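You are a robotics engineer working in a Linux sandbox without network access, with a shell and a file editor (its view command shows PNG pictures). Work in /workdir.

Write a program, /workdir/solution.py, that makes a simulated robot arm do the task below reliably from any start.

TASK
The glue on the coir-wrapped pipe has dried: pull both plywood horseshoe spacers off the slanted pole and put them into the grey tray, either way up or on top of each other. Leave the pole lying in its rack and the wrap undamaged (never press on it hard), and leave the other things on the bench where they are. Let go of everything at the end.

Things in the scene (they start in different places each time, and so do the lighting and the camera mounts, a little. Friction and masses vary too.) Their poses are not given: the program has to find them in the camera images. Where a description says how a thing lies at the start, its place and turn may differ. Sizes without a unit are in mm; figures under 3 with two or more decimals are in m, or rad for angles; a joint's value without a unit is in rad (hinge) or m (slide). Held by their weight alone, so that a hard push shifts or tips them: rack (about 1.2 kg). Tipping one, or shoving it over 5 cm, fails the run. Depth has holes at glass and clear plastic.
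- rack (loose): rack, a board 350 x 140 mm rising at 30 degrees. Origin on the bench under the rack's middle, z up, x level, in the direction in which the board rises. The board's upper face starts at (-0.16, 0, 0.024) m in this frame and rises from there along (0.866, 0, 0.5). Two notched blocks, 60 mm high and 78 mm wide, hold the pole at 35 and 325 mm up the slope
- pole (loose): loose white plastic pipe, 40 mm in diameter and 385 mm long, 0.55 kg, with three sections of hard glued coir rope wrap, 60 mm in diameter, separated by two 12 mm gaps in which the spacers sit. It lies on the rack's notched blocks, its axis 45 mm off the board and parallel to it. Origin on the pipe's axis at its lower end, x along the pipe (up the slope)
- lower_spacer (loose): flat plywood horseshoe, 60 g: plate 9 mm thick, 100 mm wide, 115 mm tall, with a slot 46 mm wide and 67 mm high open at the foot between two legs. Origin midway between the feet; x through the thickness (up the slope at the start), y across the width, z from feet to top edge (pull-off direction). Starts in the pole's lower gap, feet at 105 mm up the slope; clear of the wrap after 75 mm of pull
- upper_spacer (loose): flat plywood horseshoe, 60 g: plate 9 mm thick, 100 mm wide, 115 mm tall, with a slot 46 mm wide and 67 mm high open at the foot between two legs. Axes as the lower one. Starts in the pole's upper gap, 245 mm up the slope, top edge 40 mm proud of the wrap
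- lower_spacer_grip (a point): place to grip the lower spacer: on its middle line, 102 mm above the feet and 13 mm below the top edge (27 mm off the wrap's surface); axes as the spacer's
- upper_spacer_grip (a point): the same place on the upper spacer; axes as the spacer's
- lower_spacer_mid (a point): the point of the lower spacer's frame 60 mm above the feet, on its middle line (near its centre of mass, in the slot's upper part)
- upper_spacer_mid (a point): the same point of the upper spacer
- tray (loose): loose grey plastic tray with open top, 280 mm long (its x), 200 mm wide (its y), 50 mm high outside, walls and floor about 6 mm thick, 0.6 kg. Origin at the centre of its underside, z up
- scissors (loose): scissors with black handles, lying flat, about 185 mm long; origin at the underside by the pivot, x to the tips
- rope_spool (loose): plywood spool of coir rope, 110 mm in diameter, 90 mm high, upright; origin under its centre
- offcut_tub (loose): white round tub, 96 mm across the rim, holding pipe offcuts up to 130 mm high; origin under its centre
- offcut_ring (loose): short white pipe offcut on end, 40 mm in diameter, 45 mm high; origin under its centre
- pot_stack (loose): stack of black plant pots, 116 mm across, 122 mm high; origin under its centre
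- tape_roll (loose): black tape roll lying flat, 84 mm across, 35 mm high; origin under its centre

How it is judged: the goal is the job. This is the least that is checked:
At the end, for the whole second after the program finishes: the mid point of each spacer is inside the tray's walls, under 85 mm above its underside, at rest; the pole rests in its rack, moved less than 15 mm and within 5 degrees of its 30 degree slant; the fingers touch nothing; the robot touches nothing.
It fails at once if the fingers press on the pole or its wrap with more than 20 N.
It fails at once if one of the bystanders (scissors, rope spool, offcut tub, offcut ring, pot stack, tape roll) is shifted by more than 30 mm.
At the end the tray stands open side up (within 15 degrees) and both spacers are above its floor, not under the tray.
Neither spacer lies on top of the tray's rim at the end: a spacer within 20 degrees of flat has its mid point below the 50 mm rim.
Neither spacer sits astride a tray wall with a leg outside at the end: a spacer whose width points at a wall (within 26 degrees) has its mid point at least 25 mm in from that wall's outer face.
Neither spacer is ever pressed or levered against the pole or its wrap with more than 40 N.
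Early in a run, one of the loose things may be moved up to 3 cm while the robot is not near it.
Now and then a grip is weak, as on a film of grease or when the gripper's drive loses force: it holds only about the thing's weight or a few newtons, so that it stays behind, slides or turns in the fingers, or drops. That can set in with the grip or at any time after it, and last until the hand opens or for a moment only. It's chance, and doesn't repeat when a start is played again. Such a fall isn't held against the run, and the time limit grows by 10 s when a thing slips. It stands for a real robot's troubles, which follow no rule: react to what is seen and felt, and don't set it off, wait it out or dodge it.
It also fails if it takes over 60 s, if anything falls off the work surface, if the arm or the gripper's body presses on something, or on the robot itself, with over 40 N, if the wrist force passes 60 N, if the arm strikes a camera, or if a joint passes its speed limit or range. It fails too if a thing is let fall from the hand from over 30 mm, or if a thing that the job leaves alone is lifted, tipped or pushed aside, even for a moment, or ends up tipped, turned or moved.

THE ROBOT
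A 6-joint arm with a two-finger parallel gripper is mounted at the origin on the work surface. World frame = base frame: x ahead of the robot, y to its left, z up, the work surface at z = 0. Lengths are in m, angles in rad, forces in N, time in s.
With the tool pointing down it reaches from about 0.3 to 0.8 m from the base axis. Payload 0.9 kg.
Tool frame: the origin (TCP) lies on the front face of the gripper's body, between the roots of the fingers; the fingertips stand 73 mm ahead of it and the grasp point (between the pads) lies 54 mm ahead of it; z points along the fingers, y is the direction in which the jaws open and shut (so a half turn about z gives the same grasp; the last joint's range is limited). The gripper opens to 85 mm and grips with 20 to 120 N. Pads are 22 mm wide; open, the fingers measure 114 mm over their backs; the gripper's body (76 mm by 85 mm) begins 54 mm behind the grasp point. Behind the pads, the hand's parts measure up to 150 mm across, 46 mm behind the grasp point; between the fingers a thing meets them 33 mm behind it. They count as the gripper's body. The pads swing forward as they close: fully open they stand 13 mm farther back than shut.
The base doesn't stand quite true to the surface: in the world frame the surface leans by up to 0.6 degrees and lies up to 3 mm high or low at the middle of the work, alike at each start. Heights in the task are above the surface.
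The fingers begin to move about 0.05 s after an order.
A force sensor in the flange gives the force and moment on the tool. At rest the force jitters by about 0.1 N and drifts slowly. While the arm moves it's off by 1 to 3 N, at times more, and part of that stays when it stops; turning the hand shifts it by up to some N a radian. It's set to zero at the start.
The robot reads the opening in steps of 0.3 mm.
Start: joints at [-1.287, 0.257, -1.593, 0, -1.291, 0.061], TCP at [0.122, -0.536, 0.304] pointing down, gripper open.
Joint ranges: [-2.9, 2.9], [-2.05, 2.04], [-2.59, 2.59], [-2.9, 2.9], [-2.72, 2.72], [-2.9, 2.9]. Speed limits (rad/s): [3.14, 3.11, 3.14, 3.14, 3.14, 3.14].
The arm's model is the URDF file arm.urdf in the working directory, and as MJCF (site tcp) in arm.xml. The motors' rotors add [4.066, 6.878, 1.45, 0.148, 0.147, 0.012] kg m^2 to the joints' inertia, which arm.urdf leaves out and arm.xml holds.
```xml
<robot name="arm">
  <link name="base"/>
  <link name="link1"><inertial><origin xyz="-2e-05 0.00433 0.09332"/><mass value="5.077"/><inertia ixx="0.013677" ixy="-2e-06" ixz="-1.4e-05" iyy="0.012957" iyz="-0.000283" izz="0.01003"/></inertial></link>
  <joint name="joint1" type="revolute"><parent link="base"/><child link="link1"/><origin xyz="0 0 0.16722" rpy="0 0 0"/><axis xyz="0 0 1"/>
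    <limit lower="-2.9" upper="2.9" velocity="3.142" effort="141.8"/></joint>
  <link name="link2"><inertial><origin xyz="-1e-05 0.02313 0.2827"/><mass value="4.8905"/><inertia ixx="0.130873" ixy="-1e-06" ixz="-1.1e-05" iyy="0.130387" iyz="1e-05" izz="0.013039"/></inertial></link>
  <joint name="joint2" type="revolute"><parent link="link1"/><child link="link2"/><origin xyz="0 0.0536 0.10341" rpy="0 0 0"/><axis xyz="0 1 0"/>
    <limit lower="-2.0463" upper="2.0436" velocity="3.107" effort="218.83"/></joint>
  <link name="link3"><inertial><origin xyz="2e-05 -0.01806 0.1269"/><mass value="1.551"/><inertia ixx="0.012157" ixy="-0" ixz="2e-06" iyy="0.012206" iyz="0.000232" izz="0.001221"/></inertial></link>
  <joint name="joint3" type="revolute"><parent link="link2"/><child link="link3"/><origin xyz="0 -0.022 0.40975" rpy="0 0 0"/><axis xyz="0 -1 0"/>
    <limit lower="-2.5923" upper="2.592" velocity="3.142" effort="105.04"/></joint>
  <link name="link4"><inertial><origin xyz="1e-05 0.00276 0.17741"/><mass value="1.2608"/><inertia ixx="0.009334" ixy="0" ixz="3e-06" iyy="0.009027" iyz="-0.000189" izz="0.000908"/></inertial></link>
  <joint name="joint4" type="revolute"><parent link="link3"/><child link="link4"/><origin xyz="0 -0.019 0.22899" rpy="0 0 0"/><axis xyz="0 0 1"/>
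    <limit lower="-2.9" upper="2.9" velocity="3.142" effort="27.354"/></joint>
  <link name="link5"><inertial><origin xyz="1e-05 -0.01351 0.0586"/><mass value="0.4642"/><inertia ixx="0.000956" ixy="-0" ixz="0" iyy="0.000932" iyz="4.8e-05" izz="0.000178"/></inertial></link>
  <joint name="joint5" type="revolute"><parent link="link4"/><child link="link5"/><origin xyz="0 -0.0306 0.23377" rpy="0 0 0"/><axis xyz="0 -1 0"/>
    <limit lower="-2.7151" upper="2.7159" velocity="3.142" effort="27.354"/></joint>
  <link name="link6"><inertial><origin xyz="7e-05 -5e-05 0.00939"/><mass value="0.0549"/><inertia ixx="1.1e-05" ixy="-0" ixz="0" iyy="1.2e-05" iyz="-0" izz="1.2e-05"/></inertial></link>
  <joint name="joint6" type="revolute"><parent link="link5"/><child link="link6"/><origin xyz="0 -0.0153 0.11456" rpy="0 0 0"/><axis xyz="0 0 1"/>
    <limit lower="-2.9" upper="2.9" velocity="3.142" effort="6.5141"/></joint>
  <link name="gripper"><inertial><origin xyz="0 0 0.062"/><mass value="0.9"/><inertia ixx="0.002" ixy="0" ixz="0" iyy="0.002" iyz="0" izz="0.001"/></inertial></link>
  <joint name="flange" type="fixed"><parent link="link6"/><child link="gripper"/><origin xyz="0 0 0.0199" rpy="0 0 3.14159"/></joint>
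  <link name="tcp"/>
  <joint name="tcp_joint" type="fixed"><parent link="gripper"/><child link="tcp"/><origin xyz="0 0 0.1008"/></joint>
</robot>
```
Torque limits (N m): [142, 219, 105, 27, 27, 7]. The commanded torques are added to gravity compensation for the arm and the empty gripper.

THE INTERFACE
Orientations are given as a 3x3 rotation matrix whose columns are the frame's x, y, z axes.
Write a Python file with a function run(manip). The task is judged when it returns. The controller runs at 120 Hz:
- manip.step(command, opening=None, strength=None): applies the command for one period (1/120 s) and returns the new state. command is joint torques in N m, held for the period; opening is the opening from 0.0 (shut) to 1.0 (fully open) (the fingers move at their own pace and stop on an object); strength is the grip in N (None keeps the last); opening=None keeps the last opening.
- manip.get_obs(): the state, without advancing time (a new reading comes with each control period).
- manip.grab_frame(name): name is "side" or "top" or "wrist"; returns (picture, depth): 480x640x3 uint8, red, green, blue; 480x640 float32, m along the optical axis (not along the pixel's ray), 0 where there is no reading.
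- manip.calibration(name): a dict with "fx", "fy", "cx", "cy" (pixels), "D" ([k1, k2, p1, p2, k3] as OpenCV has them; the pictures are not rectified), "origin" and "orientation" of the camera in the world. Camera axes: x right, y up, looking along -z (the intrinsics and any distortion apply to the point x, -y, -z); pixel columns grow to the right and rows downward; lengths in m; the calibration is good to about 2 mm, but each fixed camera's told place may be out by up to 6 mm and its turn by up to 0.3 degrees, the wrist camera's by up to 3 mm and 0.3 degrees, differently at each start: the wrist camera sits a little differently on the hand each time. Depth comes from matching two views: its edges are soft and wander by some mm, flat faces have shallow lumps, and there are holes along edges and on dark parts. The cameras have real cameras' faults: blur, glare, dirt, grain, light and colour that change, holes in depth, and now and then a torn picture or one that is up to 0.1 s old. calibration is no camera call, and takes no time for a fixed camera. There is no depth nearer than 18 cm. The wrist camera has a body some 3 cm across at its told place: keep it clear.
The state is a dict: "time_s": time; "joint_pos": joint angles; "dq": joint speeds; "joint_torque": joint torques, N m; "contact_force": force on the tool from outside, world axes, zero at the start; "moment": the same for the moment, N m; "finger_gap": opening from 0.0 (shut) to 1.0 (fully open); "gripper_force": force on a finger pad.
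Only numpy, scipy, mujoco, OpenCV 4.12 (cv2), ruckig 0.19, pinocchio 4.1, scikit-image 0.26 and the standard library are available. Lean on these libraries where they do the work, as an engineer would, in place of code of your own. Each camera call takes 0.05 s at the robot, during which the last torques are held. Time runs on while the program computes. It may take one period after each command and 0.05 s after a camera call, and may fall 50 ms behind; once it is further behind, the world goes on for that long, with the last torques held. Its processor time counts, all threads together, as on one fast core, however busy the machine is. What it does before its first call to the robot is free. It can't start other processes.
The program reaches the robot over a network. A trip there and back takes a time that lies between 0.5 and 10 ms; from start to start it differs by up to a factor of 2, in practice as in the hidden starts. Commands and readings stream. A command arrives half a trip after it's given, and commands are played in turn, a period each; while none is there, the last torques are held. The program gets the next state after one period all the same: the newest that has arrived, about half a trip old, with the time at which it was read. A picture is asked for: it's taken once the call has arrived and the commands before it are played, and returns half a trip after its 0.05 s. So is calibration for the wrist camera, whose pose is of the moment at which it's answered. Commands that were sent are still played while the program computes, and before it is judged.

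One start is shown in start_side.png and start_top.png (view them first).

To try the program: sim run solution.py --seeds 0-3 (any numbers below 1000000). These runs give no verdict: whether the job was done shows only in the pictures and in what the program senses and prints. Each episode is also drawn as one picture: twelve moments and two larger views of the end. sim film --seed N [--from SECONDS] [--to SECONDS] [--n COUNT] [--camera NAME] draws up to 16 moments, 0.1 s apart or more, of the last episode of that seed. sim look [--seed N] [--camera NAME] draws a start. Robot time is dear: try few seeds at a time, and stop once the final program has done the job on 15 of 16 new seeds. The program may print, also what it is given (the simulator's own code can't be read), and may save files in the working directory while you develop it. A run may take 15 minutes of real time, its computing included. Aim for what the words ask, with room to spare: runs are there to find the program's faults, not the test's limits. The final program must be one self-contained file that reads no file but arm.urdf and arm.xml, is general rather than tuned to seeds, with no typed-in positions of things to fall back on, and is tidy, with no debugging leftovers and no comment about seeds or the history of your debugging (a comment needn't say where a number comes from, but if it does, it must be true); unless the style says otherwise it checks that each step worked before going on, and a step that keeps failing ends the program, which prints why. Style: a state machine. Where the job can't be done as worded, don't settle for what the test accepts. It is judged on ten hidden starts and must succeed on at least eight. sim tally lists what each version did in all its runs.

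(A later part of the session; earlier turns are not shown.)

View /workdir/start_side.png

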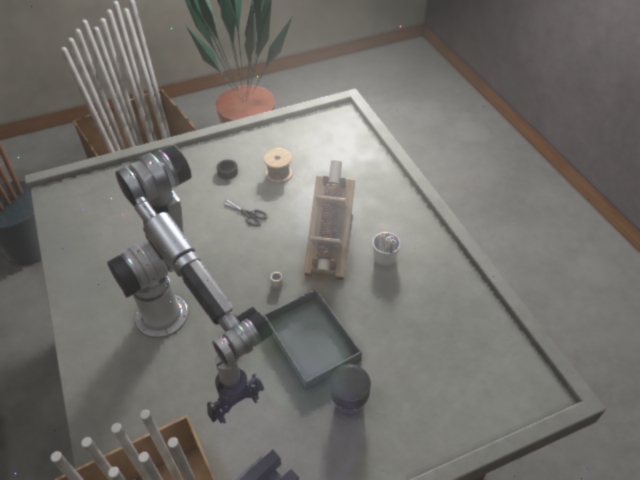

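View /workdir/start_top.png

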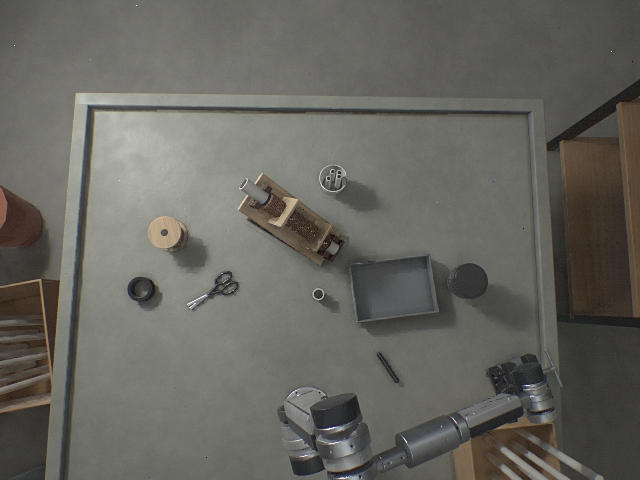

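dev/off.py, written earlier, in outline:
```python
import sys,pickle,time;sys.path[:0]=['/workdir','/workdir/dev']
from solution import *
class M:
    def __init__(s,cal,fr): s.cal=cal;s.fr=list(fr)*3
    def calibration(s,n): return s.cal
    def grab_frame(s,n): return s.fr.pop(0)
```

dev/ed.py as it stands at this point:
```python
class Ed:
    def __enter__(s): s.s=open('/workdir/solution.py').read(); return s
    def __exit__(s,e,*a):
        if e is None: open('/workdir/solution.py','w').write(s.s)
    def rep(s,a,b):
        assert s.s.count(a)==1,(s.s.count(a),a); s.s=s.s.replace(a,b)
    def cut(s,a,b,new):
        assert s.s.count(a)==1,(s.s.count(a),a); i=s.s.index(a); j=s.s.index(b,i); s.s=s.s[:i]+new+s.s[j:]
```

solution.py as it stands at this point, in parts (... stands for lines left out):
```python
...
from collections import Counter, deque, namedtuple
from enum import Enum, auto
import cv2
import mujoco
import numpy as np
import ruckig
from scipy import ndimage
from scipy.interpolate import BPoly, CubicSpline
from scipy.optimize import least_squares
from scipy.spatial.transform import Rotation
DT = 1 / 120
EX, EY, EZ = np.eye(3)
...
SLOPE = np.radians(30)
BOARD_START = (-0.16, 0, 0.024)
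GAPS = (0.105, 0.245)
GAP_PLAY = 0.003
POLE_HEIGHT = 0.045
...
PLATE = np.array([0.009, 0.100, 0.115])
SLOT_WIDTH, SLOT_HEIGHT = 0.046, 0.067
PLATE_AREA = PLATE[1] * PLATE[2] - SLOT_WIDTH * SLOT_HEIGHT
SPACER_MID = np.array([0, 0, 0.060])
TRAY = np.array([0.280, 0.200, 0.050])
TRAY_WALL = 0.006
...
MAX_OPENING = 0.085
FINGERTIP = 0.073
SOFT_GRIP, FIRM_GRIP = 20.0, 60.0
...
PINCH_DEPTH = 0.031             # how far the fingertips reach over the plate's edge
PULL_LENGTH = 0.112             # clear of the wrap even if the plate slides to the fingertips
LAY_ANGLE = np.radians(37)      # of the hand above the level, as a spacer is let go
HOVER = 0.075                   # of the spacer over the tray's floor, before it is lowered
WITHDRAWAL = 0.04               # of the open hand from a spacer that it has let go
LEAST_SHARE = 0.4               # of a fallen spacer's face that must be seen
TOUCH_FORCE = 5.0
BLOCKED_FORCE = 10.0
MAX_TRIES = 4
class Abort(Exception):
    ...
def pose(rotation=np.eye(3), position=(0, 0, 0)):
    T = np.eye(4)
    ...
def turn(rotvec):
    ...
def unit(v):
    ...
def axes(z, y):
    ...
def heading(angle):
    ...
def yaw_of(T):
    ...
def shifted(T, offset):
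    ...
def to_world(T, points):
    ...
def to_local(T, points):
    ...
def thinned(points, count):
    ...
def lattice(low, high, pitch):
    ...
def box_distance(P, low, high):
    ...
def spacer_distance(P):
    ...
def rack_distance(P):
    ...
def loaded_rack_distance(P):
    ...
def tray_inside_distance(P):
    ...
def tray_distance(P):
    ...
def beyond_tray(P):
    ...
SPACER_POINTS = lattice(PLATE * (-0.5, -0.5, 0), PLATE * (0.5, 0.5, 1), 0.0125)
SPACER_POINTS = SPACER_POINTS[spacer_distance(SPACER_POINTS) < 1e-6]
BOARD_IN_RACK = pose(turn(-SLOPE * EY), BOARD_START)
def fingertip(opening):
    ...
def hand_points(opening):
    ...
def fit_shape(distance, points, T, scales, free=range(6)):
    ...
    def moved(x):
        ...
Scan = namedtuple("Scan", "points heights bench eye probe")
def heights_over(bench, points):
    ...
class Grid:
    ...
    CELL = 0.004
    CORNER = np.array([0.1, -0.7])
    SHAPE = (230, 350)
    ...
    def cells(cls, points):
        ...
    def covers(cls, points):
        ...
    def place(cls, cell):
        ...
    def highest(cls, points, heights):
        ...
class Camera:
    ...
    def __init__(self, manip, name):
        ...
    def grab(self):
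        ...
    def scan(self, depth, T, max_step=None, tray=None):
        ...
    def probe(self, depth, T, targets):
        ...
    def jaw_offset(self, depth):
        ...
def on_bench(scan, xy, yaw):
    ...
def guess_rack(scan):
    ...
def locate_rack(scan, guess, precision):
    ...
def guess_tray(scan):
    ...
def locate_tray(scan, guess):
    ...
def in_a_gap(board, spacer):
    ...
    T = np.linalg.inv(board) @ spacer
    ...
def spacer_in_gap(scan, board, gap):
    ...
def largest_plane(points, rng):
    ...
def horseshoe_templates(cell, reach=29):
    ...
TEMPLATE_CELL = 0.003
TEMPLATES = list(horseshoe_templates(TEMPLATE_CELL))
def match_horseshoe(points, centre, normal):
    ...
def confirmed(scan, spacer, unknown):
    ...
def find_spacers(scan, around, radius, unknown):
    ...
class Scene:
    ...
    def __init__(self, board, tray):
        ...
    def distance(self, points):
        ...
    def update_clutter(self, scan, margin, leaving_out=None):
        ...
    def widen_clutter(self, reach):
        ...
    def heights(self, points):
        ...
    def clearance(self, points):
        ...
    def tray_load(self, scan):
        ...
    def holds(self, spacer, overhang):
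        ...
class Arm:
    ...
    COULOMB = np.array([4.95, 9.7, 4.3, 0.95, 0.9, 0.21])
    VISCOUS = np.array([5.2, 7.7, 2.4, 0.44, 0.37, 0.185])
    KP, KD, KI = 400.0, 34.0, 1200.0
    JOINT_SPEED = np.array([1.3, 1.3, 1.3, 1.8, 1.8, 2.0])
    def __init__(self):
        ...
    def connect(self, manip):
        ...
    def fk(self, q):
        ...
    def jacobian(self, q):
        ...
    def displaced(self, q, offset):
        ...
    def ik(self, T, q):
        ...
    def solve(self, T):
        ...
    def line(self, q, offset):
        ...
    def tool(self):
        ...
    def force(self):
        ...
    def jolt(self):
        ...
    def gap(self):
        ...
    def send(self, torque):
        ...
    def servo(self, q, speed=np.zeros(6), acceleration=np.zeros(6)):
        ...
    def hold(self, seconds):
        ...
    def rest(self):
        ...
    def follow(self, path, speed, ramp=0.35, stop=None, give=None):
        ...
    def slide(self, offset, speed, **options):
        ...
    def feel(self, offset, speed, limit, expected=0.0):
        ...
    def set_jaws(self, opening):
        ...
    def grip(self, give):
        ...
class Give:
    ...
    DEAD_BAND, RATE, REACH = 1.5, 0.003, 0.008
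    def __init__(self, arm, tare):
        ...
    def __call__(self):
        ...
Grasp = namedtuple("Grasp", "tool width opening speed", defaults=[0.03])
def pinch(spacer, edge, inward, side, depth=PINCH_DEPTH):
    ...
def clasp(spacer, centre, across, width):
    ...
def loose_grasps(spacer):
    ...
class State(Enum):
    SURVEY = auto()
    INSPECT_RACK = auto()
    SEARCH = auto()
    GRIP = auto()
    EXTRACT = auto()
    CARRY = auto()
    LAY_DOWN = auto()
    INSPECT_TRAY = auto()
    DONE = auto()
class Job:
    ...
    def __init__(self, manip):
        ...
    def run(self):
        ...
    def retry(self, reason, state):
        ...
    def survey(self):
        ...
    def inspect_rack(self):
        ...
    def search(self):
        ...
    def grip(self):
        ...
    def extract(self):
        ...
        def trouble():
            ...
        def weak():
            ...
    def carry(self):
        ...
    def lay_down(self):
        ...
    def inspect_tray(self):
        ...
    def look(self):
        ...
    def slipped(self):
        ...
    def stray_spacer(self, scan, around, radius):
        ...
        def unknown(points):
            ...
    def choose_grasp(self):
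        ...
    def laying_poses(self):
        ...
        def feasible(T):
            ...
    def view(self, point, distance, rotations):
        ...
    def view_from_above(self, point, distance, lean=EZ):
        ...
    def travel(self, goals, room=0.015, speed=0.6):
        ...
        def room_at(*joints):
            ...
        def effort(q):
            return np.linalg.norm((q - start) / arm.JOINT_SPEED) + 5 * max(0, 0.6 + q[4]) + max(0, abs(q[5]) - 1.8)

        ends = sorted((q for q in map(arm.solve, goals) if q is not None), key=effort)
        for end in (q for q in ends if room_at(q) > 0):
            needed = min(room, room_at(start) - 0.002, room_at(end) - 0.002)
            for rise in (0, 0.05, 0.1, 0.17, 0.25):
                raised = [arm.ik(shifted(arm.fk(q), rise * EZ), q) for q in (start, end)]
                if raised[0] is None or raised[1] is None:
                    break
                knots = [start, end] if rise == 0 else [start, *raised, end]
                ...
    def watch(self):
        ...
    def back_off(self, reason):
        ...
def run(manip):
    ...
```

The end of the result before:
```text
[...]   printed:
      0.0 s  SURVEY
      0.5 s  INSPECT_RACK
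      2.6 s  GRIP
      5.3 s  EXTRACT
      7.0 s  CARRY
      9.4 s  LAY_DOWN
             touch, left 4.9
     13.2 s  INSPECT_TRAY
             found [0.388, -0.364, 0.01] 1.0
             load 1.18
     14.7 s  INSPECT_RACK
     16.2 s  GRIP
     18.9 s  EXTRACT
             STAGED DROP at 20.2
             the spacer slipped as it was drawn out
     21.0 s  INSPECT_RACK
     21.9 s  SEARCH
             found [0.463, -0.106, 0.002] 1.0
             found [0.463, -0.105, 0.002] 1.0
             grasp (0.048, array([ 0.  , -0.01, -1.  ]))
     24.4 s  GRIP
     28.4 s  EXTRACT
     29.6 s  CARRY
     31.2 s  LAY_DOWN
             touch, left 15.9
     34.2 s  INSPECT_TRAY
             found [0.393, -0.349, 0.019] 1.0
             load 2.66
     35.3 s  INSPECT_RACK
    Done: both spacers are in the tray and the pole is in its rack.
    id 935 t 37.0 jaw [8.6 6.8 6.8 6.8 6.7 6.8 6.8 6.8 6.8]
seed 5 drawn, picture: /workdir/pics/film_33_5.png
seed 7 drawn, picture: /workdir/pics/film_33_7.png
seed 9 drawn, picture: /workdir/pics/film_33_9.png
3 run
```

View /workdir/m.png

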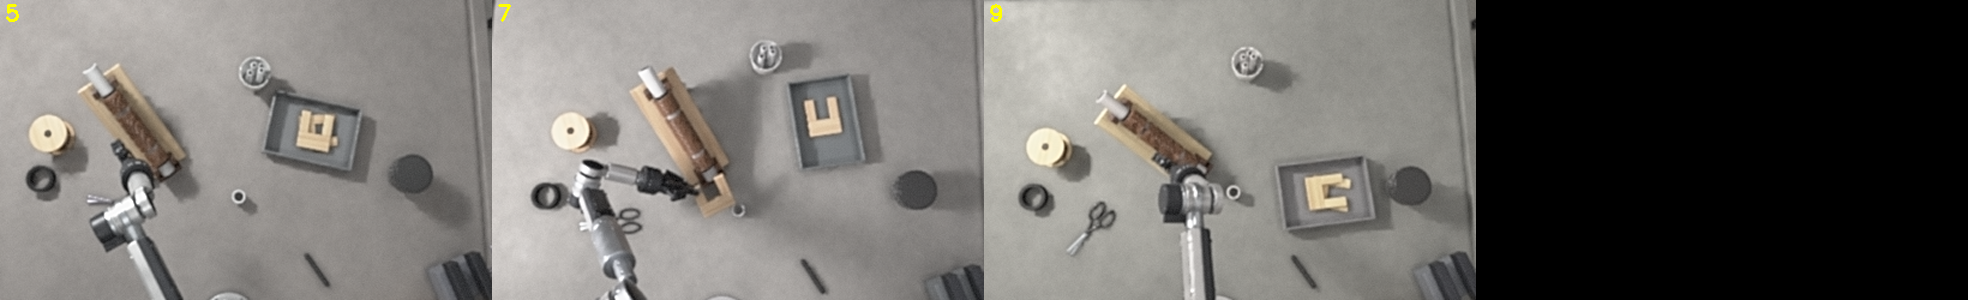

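```bash
cd /workdir; cp data/r_576.pk data/k2_576.pk; cat > dev/np.py <<'E'
from off import *
d=pickle.load(open('/workdir/data/k2_576.pk','rb'));s=d['S'][-1]
J=Job.__new__(Job);A=J.arm=Arm();J.overhang=.005;sc=J.scene=Scene(None,None);sc.__dict__.update(s['sc']);J.in_tray=1
x=Camera(M(s['lens'],[]),'w').scan(s['d'],s['T'],.02,sc.tray);J.spacer=T=J.stray_spacer(x,np.array([.38,.03,0]),.12);sc.update_clutter(x,.008,T);J.way_out=.08*EZ
g=J.grasp=J.choose_grasp();J.held=np.linalg.inv(g.tool)@T;A.target=d['L'][-1,1:7];A.state=dict(finger_gap=.1);A.opening=0;A.rest=lambda:None
A.follow=lambda p,*a,**k:print('path',p[-1],len(p))
print(A.target,A.solve(g.tool))
pl=to_world(J.held,SPACER_POINTS);pts=np.vstack([hand_points(.009),pl,pl+.025*EZ]);r=lambda q:round(sc.clearance(to_world(A.fk(q),pts)),3)
P=[shifted(T,HOVER*EZ) for T in J.laying_poses()]
for T in P:
    q=A.solve(T);print(q,r(A.target),r(q),[[A.ik(shifted(A.fk(a),h*EZ),a) is not None for h in (.05,.1,.17,.25)] for a in (A.target,q)])
t=time.time();J.travel(P,room=.012);print(time.time()-t)
E
python dev/np.py
```

```text
[ 0.7063  0.5834 -1.8165 -0.5986 -1.6874 -1.4637] [ 0.7062  0.7313 -1.8067 -0.5943 -1.5731 -1.3861]
[-0.7814  0.3481 -1.855   1.2488 -0.7506 -0.2829] 0.022 0.044 [[True, True, True, True], [True, True, True, True]]
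[-0.8348  0.4759 -1.673   1.1075 -1.0109 -0.3443] 0.022 0.045 [[True, True, True, True], [True, True, True, True]]
[-0.6821  0.2485 -1.9867  1.4186 -0.4634 -0.2226] 0.022 0.04 [[True, True, True, True], [True, True, True, True]]
Traceback (most recent call last):
  File "/workdir/dev/np.py", line 12, in <module>
    t=time.time();J.travel(P,room=.012);print(time.time()-t)
                  ~~~~~~~~^^^^^^^^^^^^^
  File "/workdir/solution.py", line 1141, in travel
    raise Abort("there is no clear way for the hand")
solution.Abort: there is no clear way for the hand
```

```bash
cd /workdir; python - <<'E'
import sys;sys.path.insert(0,'dev')
from ed import Ed
with Ed() as e:
    e.rep("for rise in (0, 0.05, 0.1, 0.17, 0.25):","for rise, steepness in ((0, 0), (0.05, 1), (0.1, 1), (0.17, 1), (0.15, 3), (0.25, 3)):")
    e.rep("knots = [start, end] if rise == 0 else [start, *raised, end]","knots = [start] + [raised[0]] * steepness + [raised[1]] * steepness + [end]")
E
python dev/np.py; wc solution.py; cat solution.py
```

```text
[ 0.7063  0.5834 -1.8165 -0.5986 -1.6874 -1.4637] [ 0.7062  0.7313 -1.8067 -0.5943 -1.5731 -1.3861]
[-0.7814  0.3481 -1.855   1.2488 -0.7506 -0.2829] 0.022 0.044 [[True, True, True, True], [True, True, True, True]]
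[-0.8348  0.4759 -1.673   1.1075 -1.0109 -0.3443] 0.022 0.045 [[True, True, True, True], [True, True, True, True]]
[-0.6821  0.2485 -1.9867  1.4186 -0.4634 -0.2226] 0.022 0.04 [[True, True, True, True], [True, True, True, True]]
path [-0.8348  0.4759 -1.673   1.1075 -1.0109 -0.3443] 25
0.023485898971557617
 1169  6387 54189 solution.py
"""Pull both horseshoe spacers off the slanted pole and lay them in the tray.

The top camera finds the rack and the tray; the wrist camera measures them
closely. Each spacer is pinched at its top edge, drawn out square to the board
and laid down in the tray with the hand tilted. A spacer that slips from the
fingers is looked for and picked up again. Poses are 4x4 matrices, units SI.
"""
from collections import Counter, deque, namedtuple
from enum import Enum, auto

import cv2
import mujoco
import numpy as np
import ruckig
from scipy import ndimage
from scipy.interpolate import BPoly, CubicSpline
from scipy.optimize import least_squares
from scipy.spatial.transform import Rotation

DT = 1 / 120
EX, EY, EZ = np.eye(3)

# Rack, in the board's frame: x up the slope, z square to the upper face.
SLOPE = np.radians(30)
BOARD_START = (-0.16, 0, 0.024)
GAPS = (0.105, 0.245)
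GAP_PLAY = 0.003
POLE_HEIGHT = 0.045
# Spacer and tray, in their own frames.
PLATE = np.array([0.009, 0.100, 0.115])
SLOT_WIDTH, SLOT_HEIGHT = 0.046, 0.067
PLATE_AREA = PLATE[1] * PLATE[2] - SLOT_WIDTH * SLOT_HEIGHT
SPACER_MID = np.array([0, 0, 0.060])
TRAY = np.array([0.280, 0.200, 0.050])
TRAY_WALL = 0.006
# Hand.
MAX_OPENING = 0.085
FINGERTIP = 0.073
SOFT_GRIP, FIRM_GRIP = 20.0, 60.0
# Handling.
PINCH_DEPTH = 0.031             # how far the fingertips reach over the plate's edge
PULL_LENGTH = 0.112             # clear of the wrap even if the plate slides to the fingertips
LAY_ANGLE = np.radians(37)      # of the hand above the level, as a spacer is let go
HOVER = 0.075                   # of the spacer over the tray's floor, before it is lowered
WITHDRAWAL = 0.04               # of the open hand from a spacer that it has let go
LEAST_SHARE = 0.4               # of a fallen spacer's face that must be seen
TOUCH_FORCE = 5.0
BLOCKED_FORCE = 10.0
MAX_TRIES = 4


class Abort(Exception):
    """The job can't go on; the message says why."""


# ---------------------------------------------------------------- geometry

def pose(rotation=np.eye(3), position=(0, 0, 0)):
    T = np.eye(4)
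    T[:3, :3], T[:3, 3] = rotation, position
    return T


def turn(rotvec):
    return cv2.Rodrigues(np.asarray(rotvec, float))[0]


def unit(v):
    return v / np.linalg.norm(v)


def axes(z, y):
    """Rotation with the given z axis, and its y axis as near to y as can be."""
    z = unit(z)
    x = unit(np.cross(y, z))
    return np.column_stack([x, np.cross(z, x), z])


def heading(angle):
    return np.array([np.cos(angle), np.sin(angle), 0])


def yaw_of(T):
    return np.arctan2(T[1, 0], T[0, 0])


def shifted(T, offset):
    return pose(T[:3, :3], T[:3, 3] + offset)


def to_world(T, points):
    return points @ T[:3, :3].T + T[:3, 3]


def to_local(T, points):
    return (points - T[:3, 3]) @ T[:3, :3]


def thinned(points, count):
    return points[::max(1, len(points) // count)]


def lattice(low, high, pitch):
    """Points on the faces of a box."""
    ticks = [np.linspace(a, b, int(np.ceil((b - a) / pitch)) + 1) for a, b in zip(low, high)]
    points = np.stack(np.meshgrid(*ticks), -1).reshape(-1, 3)
    return points[((points == low) | (points == high)).any(1)]


# ---------------------------------------------- shapes, as signed distances

def box_distance(P, low, high):
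    x, y, z = (np.maximum(a - p, p - b) for p, a, b in zip(P.T, low, high))
    outside = np.sqrt(np.maximum(x, 0) ** 2 + np.maximum(y, 0) ** 2 + np.maximum(z, 0) ** 2)
    return outside + np.minimum(np.maximum(np.maximum(x, y), z), 0)


def spacer_distance(P):
    t, w, h = PLATE
    plate = box_distance(P, (-t / 2, -w / 2, 0), (t / 2, w / 2, h))
    slot = np.maximum(abs(P[:, 1]) - SLOT_WIDTH / 2, P[:, 2] - SLOT_HEIGHT)
    return np.maximum(plate, -slot)


def rack_distance(P):
    """The board, its blocks and end stop, and the wrapped pole, in the board's frame."""
    radius = np.hypot(P[:, 1], P[:, 2] - POLE_HEIGHT)
    parts = [box_distance(P, (0, -0.07, -0.012), (0.35, 0.07, 0)),
             box_distance(P, (-0.003, -0.039, 0), (0.008, 0.039, 0.055)),
             box_distance(P, (0.025, -0.039, 0), (0.045, 0.039, 0.06)),
             box_distance(P, (0.315, -0.039, 0), (0.335, 0.039, 0.06)),
             np.maximum(radius - 0.02, abs(P[:, 0] - 0.2) - 0.1925),
             np.maximum(radius - 0.03, abs(P[:, 0] - 0.177) - 0.127)]
    return np.minimum.reduce(parts)


def loaded_rack_distance(P):
    return np.minimum.reduce([rack_distance(P)] + [spacer_distance(P - gap * EX) for gap in GAPS])


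def tray_inside_distance(P):
    """The floor, the walls' inner faces and the rim: what a camera over the tray can see."""
    x, y = TRAY[:2] / 2 - TRAY_WALL
    return np.maximum(P[:, 2] - TRAY[2], -box_distance(P, (-x, -y, TRAY_WALL), (x, y, 1)))


def tray_distance(P):
    return np.maximum(box_distance(P, TRAY * (-0.5, -0.5, 0), TRAY * (0.5, 0.5, 1)), tray_inside_distance(P))


def beyond_tray(P):
    """How far points of the tray's frame are outside its outline, seen from above."""
    return np.maximum(abs(P[..., 0]) - TRAY[0] / 2, abs(P[..., 1]) - TRAY[1] / 2)


SPACER_POINTS = lattice(PLATE * (-0.5, -0.5, 0), PLATE * (0.5, 0.5, 1), 0.0125)
SPACER_POINTS = SPACER_POINTS[spacer_distance(SPACER_POINTS) < 1e-6]
BOARD_IN_RACK = pose(turn(-SLOPE * EY), BOARD_START)


def fingertip(opening):
    """Distance from the TCP to the fingertips: the pads swing on an arc as they close."""
    link, offset = 0.057, 0.00586
    return FINGERTIP + np.sqrt(link ** 2 - (opening / 2 - offset) ** 2) - np.sqrt(link ** 2 - offset ** 2)


def hand_points(opening):
    """Points on the fingers, body, camera and wrist, in the tool frame."""
    half, tip = opening / 2, fingertip(opening)
    knuckle = 0.064 + 0.011 * opening / MAX_OPENING
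    finger = np.vstack([lattice((-0.011, half, tip - 0.038), (0.011, half + 0.0145, tip), 0.008),
                        lattice((-0.019, 0, tip - 0.052), (0.019, half + 0.025, tip - 0.042), 0.02),
                        lattice((-0.014, 0.04, -0.02), (0.014, knuckle, 0.008), 0.02)])
    return np.vstack([finger, finger * (1, -1, 1),
                      lattice((-0.038, -0.043, -0.1), (0.038, 0.043, 0), 0.03),
                      lattice((0.04, -0.012, -0.09), (0.09, 0.028, -0.05), 0.025),
                      lattice((-0.05, -0.05, -0.28), (0.05, 0.05, -0.1), 0.05)])


def fit_shape(distance, points, T, scales, free=range(6)):
    """Move T so that the shape meets the points, ignoring those far off it.

    scales are the shrinking outlier distances; free picks from T's own
    (x, y, z, roll, pitch, yaw). Returns the pose and the number of points met.
    """
    free = list(free)
    step = np.zeros(6)

    def moved(x):
        step[free] = x
        return pose(turn(step[3:] * 10), step[:3])

    for scale in scales:
        local = to_local(T, points)
        local = local[abs(distance(local)) < 4 * scale]
        if len(local) < 20:
            return T, 0
        result = least_squares(lambda x: np.r_[distance(to_local(moved(x), local)), 0.3 * x],
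                               np.zeros(len(free)), loss="cauchy", f_scale=scale, x_scale=0.01,
                               ftol=1e-3, max_nfev=12)
        T = T @ moved(result.x)
    return T, int((abs(distance(to_local(T, points))) < 2 * scales[-1]).sum())


# -------------------------------------------------------------- perception

# bench: the plane z = a x + b y + c; probe(points): what the camera saw in their directions.
Scan = namedtuple("Scan", "points heights bench eye probe")


def heights_over(bench, points):
    return points[:, 2] - points[:, :2] @ bench[:2] - bench[2]


class Grid:
    """Height maps over the part of the bench ahead of the robot."""
    CELL = 0.004
    CORNER = np.array([0.1, -0.7])
    SHAPE = (230, 350)

    @classmethod
    def cells(cls, points):
        ij = np.floor((points[:, :2] - cls.CORNER) / cls.CELL).astype(int)
        return tuple(np.clip(ij, 0, np.array(cls.SHAPE) - 1).T)

    @classmethod
    def covers(cls, points):
        offset = points[:, :2] - cls.CORNER
        return ((offset > 0) & (offset < np.array(cls.SHAPE) * cls.CELL)).all(1)

    @classmethod
    def place(cls, cell):
        return cls.CORNER + (np.asarray(cell) + 0.5) * cls.CELL

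    @classmethod
    def highest(cls, points, heights):
        """The greatest height in each cell, -1 where nothing was seen."""
        top = np.full(cls.SHAPE, -1, np.float32)
        np.maximum.at(top, cls.cells(points), heights.astype(np.float32))
        return np.where(top == -1, cv2.dilate(top, np.ones((3, 3))), top)


class Camera:
    """Turns depth pictures into points on and above the bench."""

    def __init__(self, manip, name):
        self.manip, self.name = manip, name
        self.lens = lens = manip.calibration(name)
        self.matrix = np.array([[lens["fx"], 0, lens["cx"]], [0, lens["fy"], lens["cy"]], [0, 0, 1]])
        self.distortion = np.asarray(lens["D"], float)
        pixels = np.stack(np.meshgrid(np.arange(640.0), np.arange(480.0)), -1).reshape(-1, 1, 2)
        xy = cv2.undistortPoints(pixels, self.matrix, self.distortion).reshape(480, 640, 2)
        self.rays = np.dstack([xy[..., 0], -xy[..., 1], -np.ones((480, 640))])
        self.told_pose = pose(lens["orientation"], lens["origin"])

    def grab(self):
        """The median of three depth frames, which leaves out one that is torn or stale."""
        a, b, c = (self.manip.grab_frame(self.name)[1] for _ in range(3))
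        return np.maximum(np.minimum(a, b), np.minimum(np.maximum(a, b), c))

    def scan(self, depth, T, max_step=None, tray=None):
        """Returns None if the bench isn't seen.

        max_step leaves out the blurred depth at steps higher than that;
        the tray's pose, if given, keeps its floor from being taken for the bench.
        """
        valid = depth > 0
        if max_step:
            kernel = np.ones((3, 3))
            valid &= cv2.dilate(depth, kernel) - cv2.erode(np.where(valid, depth, 9), kernel) < max_step
        points = to_world(T, self.rays[valid] * depth[valid, None])
        keep = Grid.covers(points) & (np.hypot(points[:, 0], points[:, 1]) > 0.2)
        keep &= (points[:, 2] > -0.03) & (points[:, 2] < 0.36)
        points = points[keep]
        sample, bench = thinned(points, 5000), np.zeros(3)
        if tray is not None:
            sample = sample[beyond_tray(to_local(tray, sample)) > 0.03]
        for band in (0.02, 0.008, 0.004):
            flat = sample[abs(heights_over(bench, sample)) < band]
            if len(flat) < 100:
                return None
            bench = np.linalg.lstsq(np.c_[flat[:, :2], np.ones(len(flat))], flat[:, 2], rcond=None)[0]
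        return Scan(points, heights_over(bench, points), bench, T[:3, 3], lambda targets: self.probe(depth, T, targets))

    def probe(self, depth, T, targets):
        """The points measured along the lines of sight to the targets; NaN where there is no reading."""
        pixels = cv2.projectPoints(to_local(T, targets) * (1, -1, -1), np.zeros(3), np.zeros(3),
                                   self.matrix, self.distortion)[0].reshape(-1, 2).round()
        u, v = np.clip(pixels, 0, (639, 479)).astype(int).T
        valid = (depth[v, u] > 0) & (u == pixels[:, 0]) & (v == pixels[:, 1])
        return to_world(T, self.rays[v, u] * np.where(valid, depth[v, u], np.nan)[:, None])

    def jaw_offset(self, depth):
        """How far right of the open jaws' middle the camera sits, from their outline in the depth."""
        blind = cv2.morphologyEx((depth == 0).astype(np.uint8), cv2.MORPH_OPEN, np.ones((5, 5)))
        _, labels = cv2.connectedComponents(blind)
        centre = int(self.lens["cx"])
        hand = labels == labels[-20, centre]
        offsets = []
        for row in hand[hand[:, :centre].any(1) & hand[:, centre:].any(1) & ~hand[:, centre]]:
            left = centre - np.argmax(row[centre::-1]) + 0.5
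            right = centre + np.argmax(row[centre:]) - 0.5
            if 0.12 < self.lens["fx"] * MAX_OPENING / (right - left) < 0.16:
                offsets.append((self.lens["cx"] - (left + right) / 2) / (right - left) * MAX_OPENING)
        return np.median(offsets) if len(offsets) > 8 else None


def on_bench(scan, xy, yaw):
    """The pose of a thing that stands on the bench."""
    normal = np.r_[-scan.bench[:2], 1]
    return pose(axes(normal, heading(yaw + np.pi / 2)), np.r_[xy, xy @ scan.bench[:2] + scan.bench[2]])


def guess_rack(scan):
    """The rack is the tallest thing on the bench, and rises along its length."""
    tall = scan.points[scan.heights > 0.145]
    labels, count = ndimage.label(Grid.highest(tall, tall[:, 2]) > 0)
    if count == 0:
        return None
    label = labels[Grid.cells(tall)]
    tall = tall[label == np.bincount(label).argmax()]
    centre = tall.mean(0)
    rise = np.linalg.lstsq(tall[:, :2] - centre[:2], tall[:, 2] - centre[2], rcond=None)[0]
    return on_bench(scan, centre[:2] - 0.04 * unit(rise), np.arctan2(rise[1], rise[0])) @ BOARD_IN_RACK


def locate_rack(scan, guess, precision):
    """The board's frame, or None. The guess may be out by some centimetres."""
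    near = loaded_rack_distance(to_local(guess, scan.points)) < 0.06
    points = scan.points[near & (scan.heights > 0.015)]
    if len(points) < 500:
        return None
    rack = guess @ np.linalg.inv(BOARD_IN_RACK)
    rack = on_bench(scan, rack[:2, 3], yaw_of(rack))
    fits = [fit_shape(lambda P: loaded_rack_distance(to_local(BOARD_IN_RACK, P)), thinned(points, 500),
                      rack @ pose(turn(yaw * EZ), side * EY), (0.015, 0.005), free=(0, 1, 5))
            for side, yaw in ((0, 0), (-0.03, 0), (0.03, 0), (-0.01, 0.17), (0.01, -0.17))]
    board = max(fits, key=lambda fit: fit[1])[0] @ BOARD_IN_RACK
    points = thinned(points, 2500)
    board, met = fit_shape(loaded_rack_distance, points, board, (0.004, precision))
    upright = abs(np.arcsin(board[2, 0]) - SLOPE) < np.radians(4)
    return board if upright and met > 0.45 * len(points) else None


def guess_tray(scan):
    """Match the whole rim in the height map. Returns a pose or None."""
    top = Grid.highest(scan.points, scan.heights)
    rim_high = (np.clip(top, 0, 0.04) * (top < 0.065)).astype(np.float32)
    window = np.pad(np.moveaxis(np.indices((97, 97)) - 48, 0, -1), ((0, 0), (0, 0), (0, 1))) * Grid.CELL
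    matches = []
    for yaw in np.radians(np.arange(0, 180, 4)):
        off_rim = abs(beyond_tray(window @ turn(yaw * EZ)) + TRAY_WALL / 2)
< truncated lines 360-875 >
...en on the pole", State.INSPECT_RACK)
            return State.SEARCH
        if not scene.spacers:
            return State.DONE
        self.spacer = scene.spacers[0]
        self.way_out = PULL_LENGTH * board[:3, 2]
        # The plate leans on the wrap below it. The jaws stand it square in mid-gap, so that it runs free.
        along = board[:3, 0]
        squared = pose(axes(np.cross(along, self.spacer[:3, 1]), np.cross(self.spacer[:3, 2], along)))
        squared[:3, 3] = to_world(self.spacer, 0.1 * EZ) - 0.1 * squared[:3, 2] + 0.4 * GAP_PLAY * along
        side = np.sign(self.arm.tool[:3, 1] @ along)
        self.spacer, self.grasp = squared, pinch(squared, PLATE[2] * EZ, -EZ, side)._replace(speed=0.06)
        return State.GRIP

    def search(self):
        """Look for a fallen spacer: where it was lost first, then about the rack and the tray."""
        scene = self.scene
        rack_middle = to_world(scene.board, 0.175 * EX)
        flank = 0.12 * scene.board[:3, 1]
        for place in (self.last_seen, rack_middle + flank, rack_middle - flank, scene.tray[:3, 3]):
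            self.view_from_above(np.r_[place[:2], 0], 0.48)
            stray = self.stray_spacer(self.look(), place, 0.4)
            if stray is not None:
                break
        else:
            return self.retry("the fallen spacer isn't to be seen", State.INSPECT_TRAY)
        self.last_seen = to_world(stray, SPACER_MID)
        face = stray[:3, 0] * np.sign(stray[:3, 0] @ (self.arm.tool[:3, 3] - self.last_seen))
        self.view_from_above(self.last_seen, 0.33, lean=face)
        scan = self.look()
        self.spacer = self.stray_spacer(scan, self.last_seen, 0.12)
        if self.spacer is None:
            return self.retry("the fallen spacer isn't to be seen", State.SEARCH)
        scene.update_clutter(scan, margin=0.008, leaving_out=self.spacer)
        self.way_out = PULL_LENGTH * scene.board[:3, 2] if in_a_gap(scene.board, self.spacer) else 0.08 * EZ
        self.grasp = self.choose_grasp()
        if self.grasp is None and scene.holds(self.spacer, np.inf):
            self.overhang = np.inf
            return self.retry("a spacer leans on the tray's wall and can't be laid flat", State.INSPECT_TRAY)
        if self.grasp is None:
            return self.retry("there is no room to grip the fallen spacer", State.SEARCH)
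        scene.spacers.insert(0, self.spacer)
        return State.GRIP

    def grip(self):
        arm, grasp = self.arm, self.grasp
        approach = 0.05 * grasp.tool[:3, 2]
        arm.opening = grasp.opening
        self.travel([shifted(grasp.tool, -approach)], room=0.008)
        self.scene.spacers.pop(0)
        arm.set_jaws(grasp.opening)
        if not arm.feel(approach, grasp.speed, TOUCH_FORCE, expected=0.005):
            missing = (grasp.tool[:3, 3] - arm.tool[:3, 3]) @ grasp.tool[:3, 2]
            if missing > 0.005:
                return self.back_off("the fingers met something on the way in")
            arm.slide(-0.003 * grasp.tool[:3, 2], 0.03)
        arm.hold(0.15)
        self.tare = arm.force
        arm.grip(Give(arm, self.tare))
        if abs(arm.gap - grasp.width) > 0.004:
            return self.back_off("the fingers didn't close on the spacer")
        self.held = np.linalg.inv(grasp.tool) @ self.spacer
        return State.EXTRACT

    def extract(self):
        arm = self.arm

        def trouble():
            return self.slipped() or np.linalg.norm(arm.force - self.tare) > BLOCKED_FORCE

        def weak():
            return arm.state["gripper_force"] < SOFT_GRIP

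        if arm.slide(self.way_out, 0.08, give=Give(arm, self.tare), stop=lambda: trouble() or weak()):
            return State.CARRY
        reason = "the grip is weak" if weak() else "the spacer is stuck"
        arm.hold(0.05)
        if not self.slipped():
            # Put it back where it came from, to take it afresh.
            tare = arm.force
            arm.slide(self.grasp.tool[:3, 3] - arm.tool[:3, 3], 0.06,
                      stop=lambda: self.slipped() or (arm.force - tare) @ unit(self.way_out) > BLOCKED_FORCE)
        return self.back_off("the spacer slipped as it was drawn out" if self.slipped() else reason)

    def carry(self):
        """To above the tray, which is measured again there because it may have been moved."""
        height = HOVER
        for _ in range(MAX_TRIES):
            planned = self.scene.tray
            self.travel([shifted(T, height * EZ) for T in self.laying_poses()], room=0.012, speed=0.4)
            tray = None if self.slipped() else locate_tray(self.look(), planned)
            if self.slipped():
                self.held = None
                return self.retry("the spacer slipped on the way", State.INSPECT_TRAY)
            if tray is None:
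                height += 0.07
                continue
            self.scene.tray = tray
            corners = lattice(-TRAY / 2, TRAY / 2, 1)
            if abs(to_world(planned, corners) - to_world(tray, corners)).max() < 0.012:
                return State.LAY_DOWN
        raise Abort("the tray isn't seen well enough to lay the spacer in it")

    def lay_down(self):
        arm = self.arm
        goal = min(self.laying_poses(), key=lambda T: np.linalg.norm(T - arm.tool))
        # The last stretch is felt for, since the plate may have slid in the fingers.
        slow, beyond = 0.03, 0.006
        free = arm.feel(goal[:3, 3] + slow * EZ - arm.tool[:3, 3], 0.1, BLOCKED_FORCE)
        if free and not self.slipped():
            free = arm.feel(-(slow + beyond) * EZ, 0.035, TOUCH_FORCE, expected=beyond + 0.005 + PLATE[0] * self.in_tray)
        if self.slipped():
            self.held = None
            arm.slide(HOVER * EZ, 0.15)
            return self.retry("the spacer slipped on the way", State.INSPECT_TRAY)
        if not free:
            arm.slide(0.001 * EZ, 0.02)
        if arm.tool[2, 3] - goal[2, 3] > slow + 0.003:
            arm.slide(0.04 * EZ, 0.1)
            return self.retry("the way down into the tray is blocked", State.CARRY)
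        # A pinched plate sinks on the lower finger as the jaws open wide, then slides off its tip.
        arm.set_jaws(MAX_OPENING if self.grasp.width == PLATE[0] else self.grasp.opening)
        self.held, self.last_seen = None, self.scene.tray[:3, 3]
        arm.slide(-WITHDRAWAL * arm.tool[:3, 2], 0.1)
        arm.slide(0.04 * EZ, 0.2)
        return State.INSPECT_TRAY

    def inspect_tray(self):
        scene = self.scene
        self.view_from_above(scene.tray[:3, 3], 0.38)
        scan = self.look()
        tray = locate_tray(scan, scene.tray)
        if tray is None:
            return self.retry("the tray isn't seen", State.INSPECT_TRAY)
        scene.tray = tray
        stray = self.stray_spacer(scan, tray[:3, 3], 0.28)
        if stray is not None:
            self.last_seen = to_world(stray, SPACER_MID)
            return self.retry("a spacer lies outside the tray", State.SEARCH)
        load = scene.tray_load(scan)
        if load < self.tray_load + 0.5:
            return self.retry("the spacer isn't in the tray", State.INSPECT_RACK)
        self.in_tray, self.tray_load = self.in_tray + 1, load
        inside = beyond_tray(to_local(tray, scan.points)) < 0
        scene.update_clutter(scan._replace(points=scan.points[inside], heights=scan.heights[inside]), margin=0.006)
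        return State.INSPECT_RACK

    # Sensing.

    def look(self):
        """A scan from the wrist camera, whose place along the jaws is corrected by where it sees them."""
        for _ in range(MAX_TRIES):
            self.arm.rest()
            depth = self.wrist.grab()
            if self.arm.gap > MAX_OPENING - 0.0005:
                offset = self.wrist.jaw_offset(depth)
                if offset is not None and abs(offset - self.jaw_offsets[0]) < 0.006:
                    self.jaw_offsets.append(offset)
                    self.mount[1, 3] = np.median(self.jaw_offsets[1:])
            scan = self.wrist.scan(depth, self.arm.tool @ self.mount, 0.02, self.scene.tray)
            if scan:
                return scan
        raise Abort("the wrist camera doesn't show the bench")

    def slipped(self):
        """Whether the jaws have closed past the held spacer. Notes where it was last held."""
        if self.arm.gap < self.grasp.width / 2:
            return True
        self.last_seen = to_world(self.arm.tool @ self.held, SPACER_MID)
        return False

    def stray_spacer(self, scan, around, radius):
        """The pose of a spacer near there that is neither on the pole nor properly in the tray, or None."""
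        def unknown(points):
            return (heights_over(scan.bench, points) > 0.004) & (self.scene.distance(points) > 0.004)

        spacers = find_spacers(scan, around, radius, unknown)
        return next((T for T in spacers if not self.scene.holds(T, self.overhang)), None)

    # Planning and moving.

    def choose_grasp(self):
        """The reachable grasp of the fallen spacer with good room, a steep hand and a short lever."""
        rated = []
        for grasp in loose_grasps(self.spacer):
            approach = grasp.tool[:3, 2]
            if approach[2] > 0.1:
                continue
            points = to_world(grasp.tool, hand_points(grasp.opening))
            points = np.vstack([points, points - 0.025 * approach, points - 0.05 * approach,
                                to_world(grasp.tool, hand_points(grasp.width))])
            room = self.scene.clearance(points)
            if room < 0.002 or self.scene.heights(points).min() < 0:
                continue
            q = self.arm.solve(grasp.tool)
            if q is None or self.arm.line(q, -0.05 * approach) is None or self.arm.line(q, self.way_out) is None:
                continue
            lever = np.linalg.norm(to_world(grasp.tool, 0.065 * EZ) - to_world(self.spacer, SPACER_MID))
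            rated.append((100 * min(room, 0.01) - approach[2] - 10 * lever - 0.1 * abs(q[5]), grasp))
        return max(rated, key=lambda item: item[0])[1] if rated else None

    def laying_poses(self):
        """Hand poses that rest the held spacer on the tray's floor, well clear of the walls."""
        tray, plate = self.scene.tray, to_world(self.held, SPACER_POINTS)
        pinched = self.grasp.width == PLATE[0]
        poses = []
        for angle in np.radians([0, 180, 15, -15, 165, 195] if pinched else [0, 90, 180, 270]):
            ahead = heading(angle)
            for side in (1, -1) if pinched else (1,):
                if pinched:
                    rotation = axes(ahead * np.cos(LAY_ANGLE) - EZ * np.sin(LAY_ANGLE), side * EZ)
                    anchor = np.r_[(plate.min(0) + plate.max(0))[:2] / 2, plate[:, 2].max()]
                    spot = ahead * (0.08 - 0.015 * self.in_tray)
                else:
                    rotation, anchor, spot = axes(-EZ, ahead), plate.mean(0), np.zeros(3)
                position = spot - rotation @ anchor
                position[2] = TRAY_WALL - (plate @ rotation[2]).min()
                poses.append(tray @ pose(rotation, position))
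        hand = hand_points(MAX_OPENING if pinched else self.grasp.opening)
        hand = hand[hand[:, 2] < 0.03]
        hand = np.vstack([hand, hand - WITHDRAWAL * EZ])

        def feasible(T):
            back = -WITHDRAWAL * T[:3, 2]
            return (beyond_tray(to_local(tray, to_world(T, plate))).max() < -0.016 and
                    self.scene.clearance(to_world(T, hand)) > 0.01 and
                    all(self.arm.solve(shifted(T, offset)) is not None for offset in (-0.01 * EZ, back, back + HOVER * EZ)))

        poses = list(filter(feasible, poses))
        if not poses:
            raise Abort("there is no room to lay the spacer in the tray")
        return poses

    def view(self, point, distance, rotations):
        """Open the hand and bring the camera over the point, with the hand turned one of these ways."""
        self.arm.opening = MAX_OPENING
        eye = self.mount[:3, 3] + (-0.025, 0, distance)
        self.travel([pose(R, point - R @ eye) for R in rotations])
        self.arm.set_jaws(MAX_OPENING)

    def view_from_above(self, point, distance, lean=EZ):
        up = unit(EZ + 0.7 * lean * (1, 1, 0))
        self.view(point, distance, [axes(-up, heading(angle)) for angle in np.radians(np.arange(0, 360, 45))])

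    def travel(self, goals, room=0.015, speed=0.6):
        """Go to the handiest of the goal poses, by the lowest arc that leaves room all the way."""
        arm = self.arm
        start = arm.target
        points = hand_points(max(arm.opening, arm.gap) if self.held is None else arm.gap)
        if self.held is not None:
            plate = to_world(self.held, SPACER_POINTS)
            points = np.vstack([points, plate, plate + 0.025 * EZ])     # the plate may have slid forward

        def room_at(*joints):
            swept = np.vstack([to_world(arm.fk(q), points) for q in joints])
            return min(self.scene.clearance(swept), self.scene.heights(swept).min())

        def effort(q):
            return np.linalg.norm((q - start) / arm.JOINT_SPEED) + 5 * max(0, 0.6 + q[4]) + max(0, abs(q[5]) - 1.8)

        ends = sorted((q for q in map(arm.solve, goals) if q is not None), key=effort)
        for end in (q for q in ends if room_at(q) > 0):
            needed = min(room, room_at(start) - 0.002, room_at(end) - 0.002)
            for rise, steepness in ((0, 0), (0.05, 1), (0.1, 1), (0.17, 1), (0.15, 3), (0.25, 3)):
                raised = [arm.ik(shifted(arm.fk(q), rise * EZ), q) for q in (start, end)]
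                if raised[0] is None or raised[1] is None:
                    break
                knots = [start] + [raised[0]] * steepness + [raised[1]] * steepness + [end]
                path = BPoly(np.array(knots)[:, None], [0, 1])(np.linspace(0, 1, 25))
                if room_at(*path[1:-1]) >= needed:
                    arm.follow(path, speed, stop=self.watch)
                    arm.rest()
                    return
        raise Abort("there is no clear way for the hand")

    def watch(self):
        """Runs each period of a free move."""
        if self.held is not None:
            self.slipped()
        if self.arm.jolt > 22:
            raise Abort("the hand ran into something")
        return False

    def back_off(self, reason):
        """Let go, draw the hand back and have a new look."""
        arm = self.arm
        self.held = None
        arm.set_jaws(self.grasp.opening)
        withdrawn = (self.grasp.tool[:3, 3] - arm.tool[:3, 3]) @ self.grasp.tool[:3, 2]
        if withdrawn < 0.05:
            arm.slide((withdrawn - 0.06) * self.grasp.tool[:3, 2], 0.12)
        return self.retry(reason, State.INSPECT_RACK)


def run(manip):
    job = Job(manip)
    try:
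        job.run()
    except Abort as reason:
        print(f"Stopped: {reason}.")
        job.arm.target = np.array(job.arm.state["joint_pos"])
        job.arm.rest()
```

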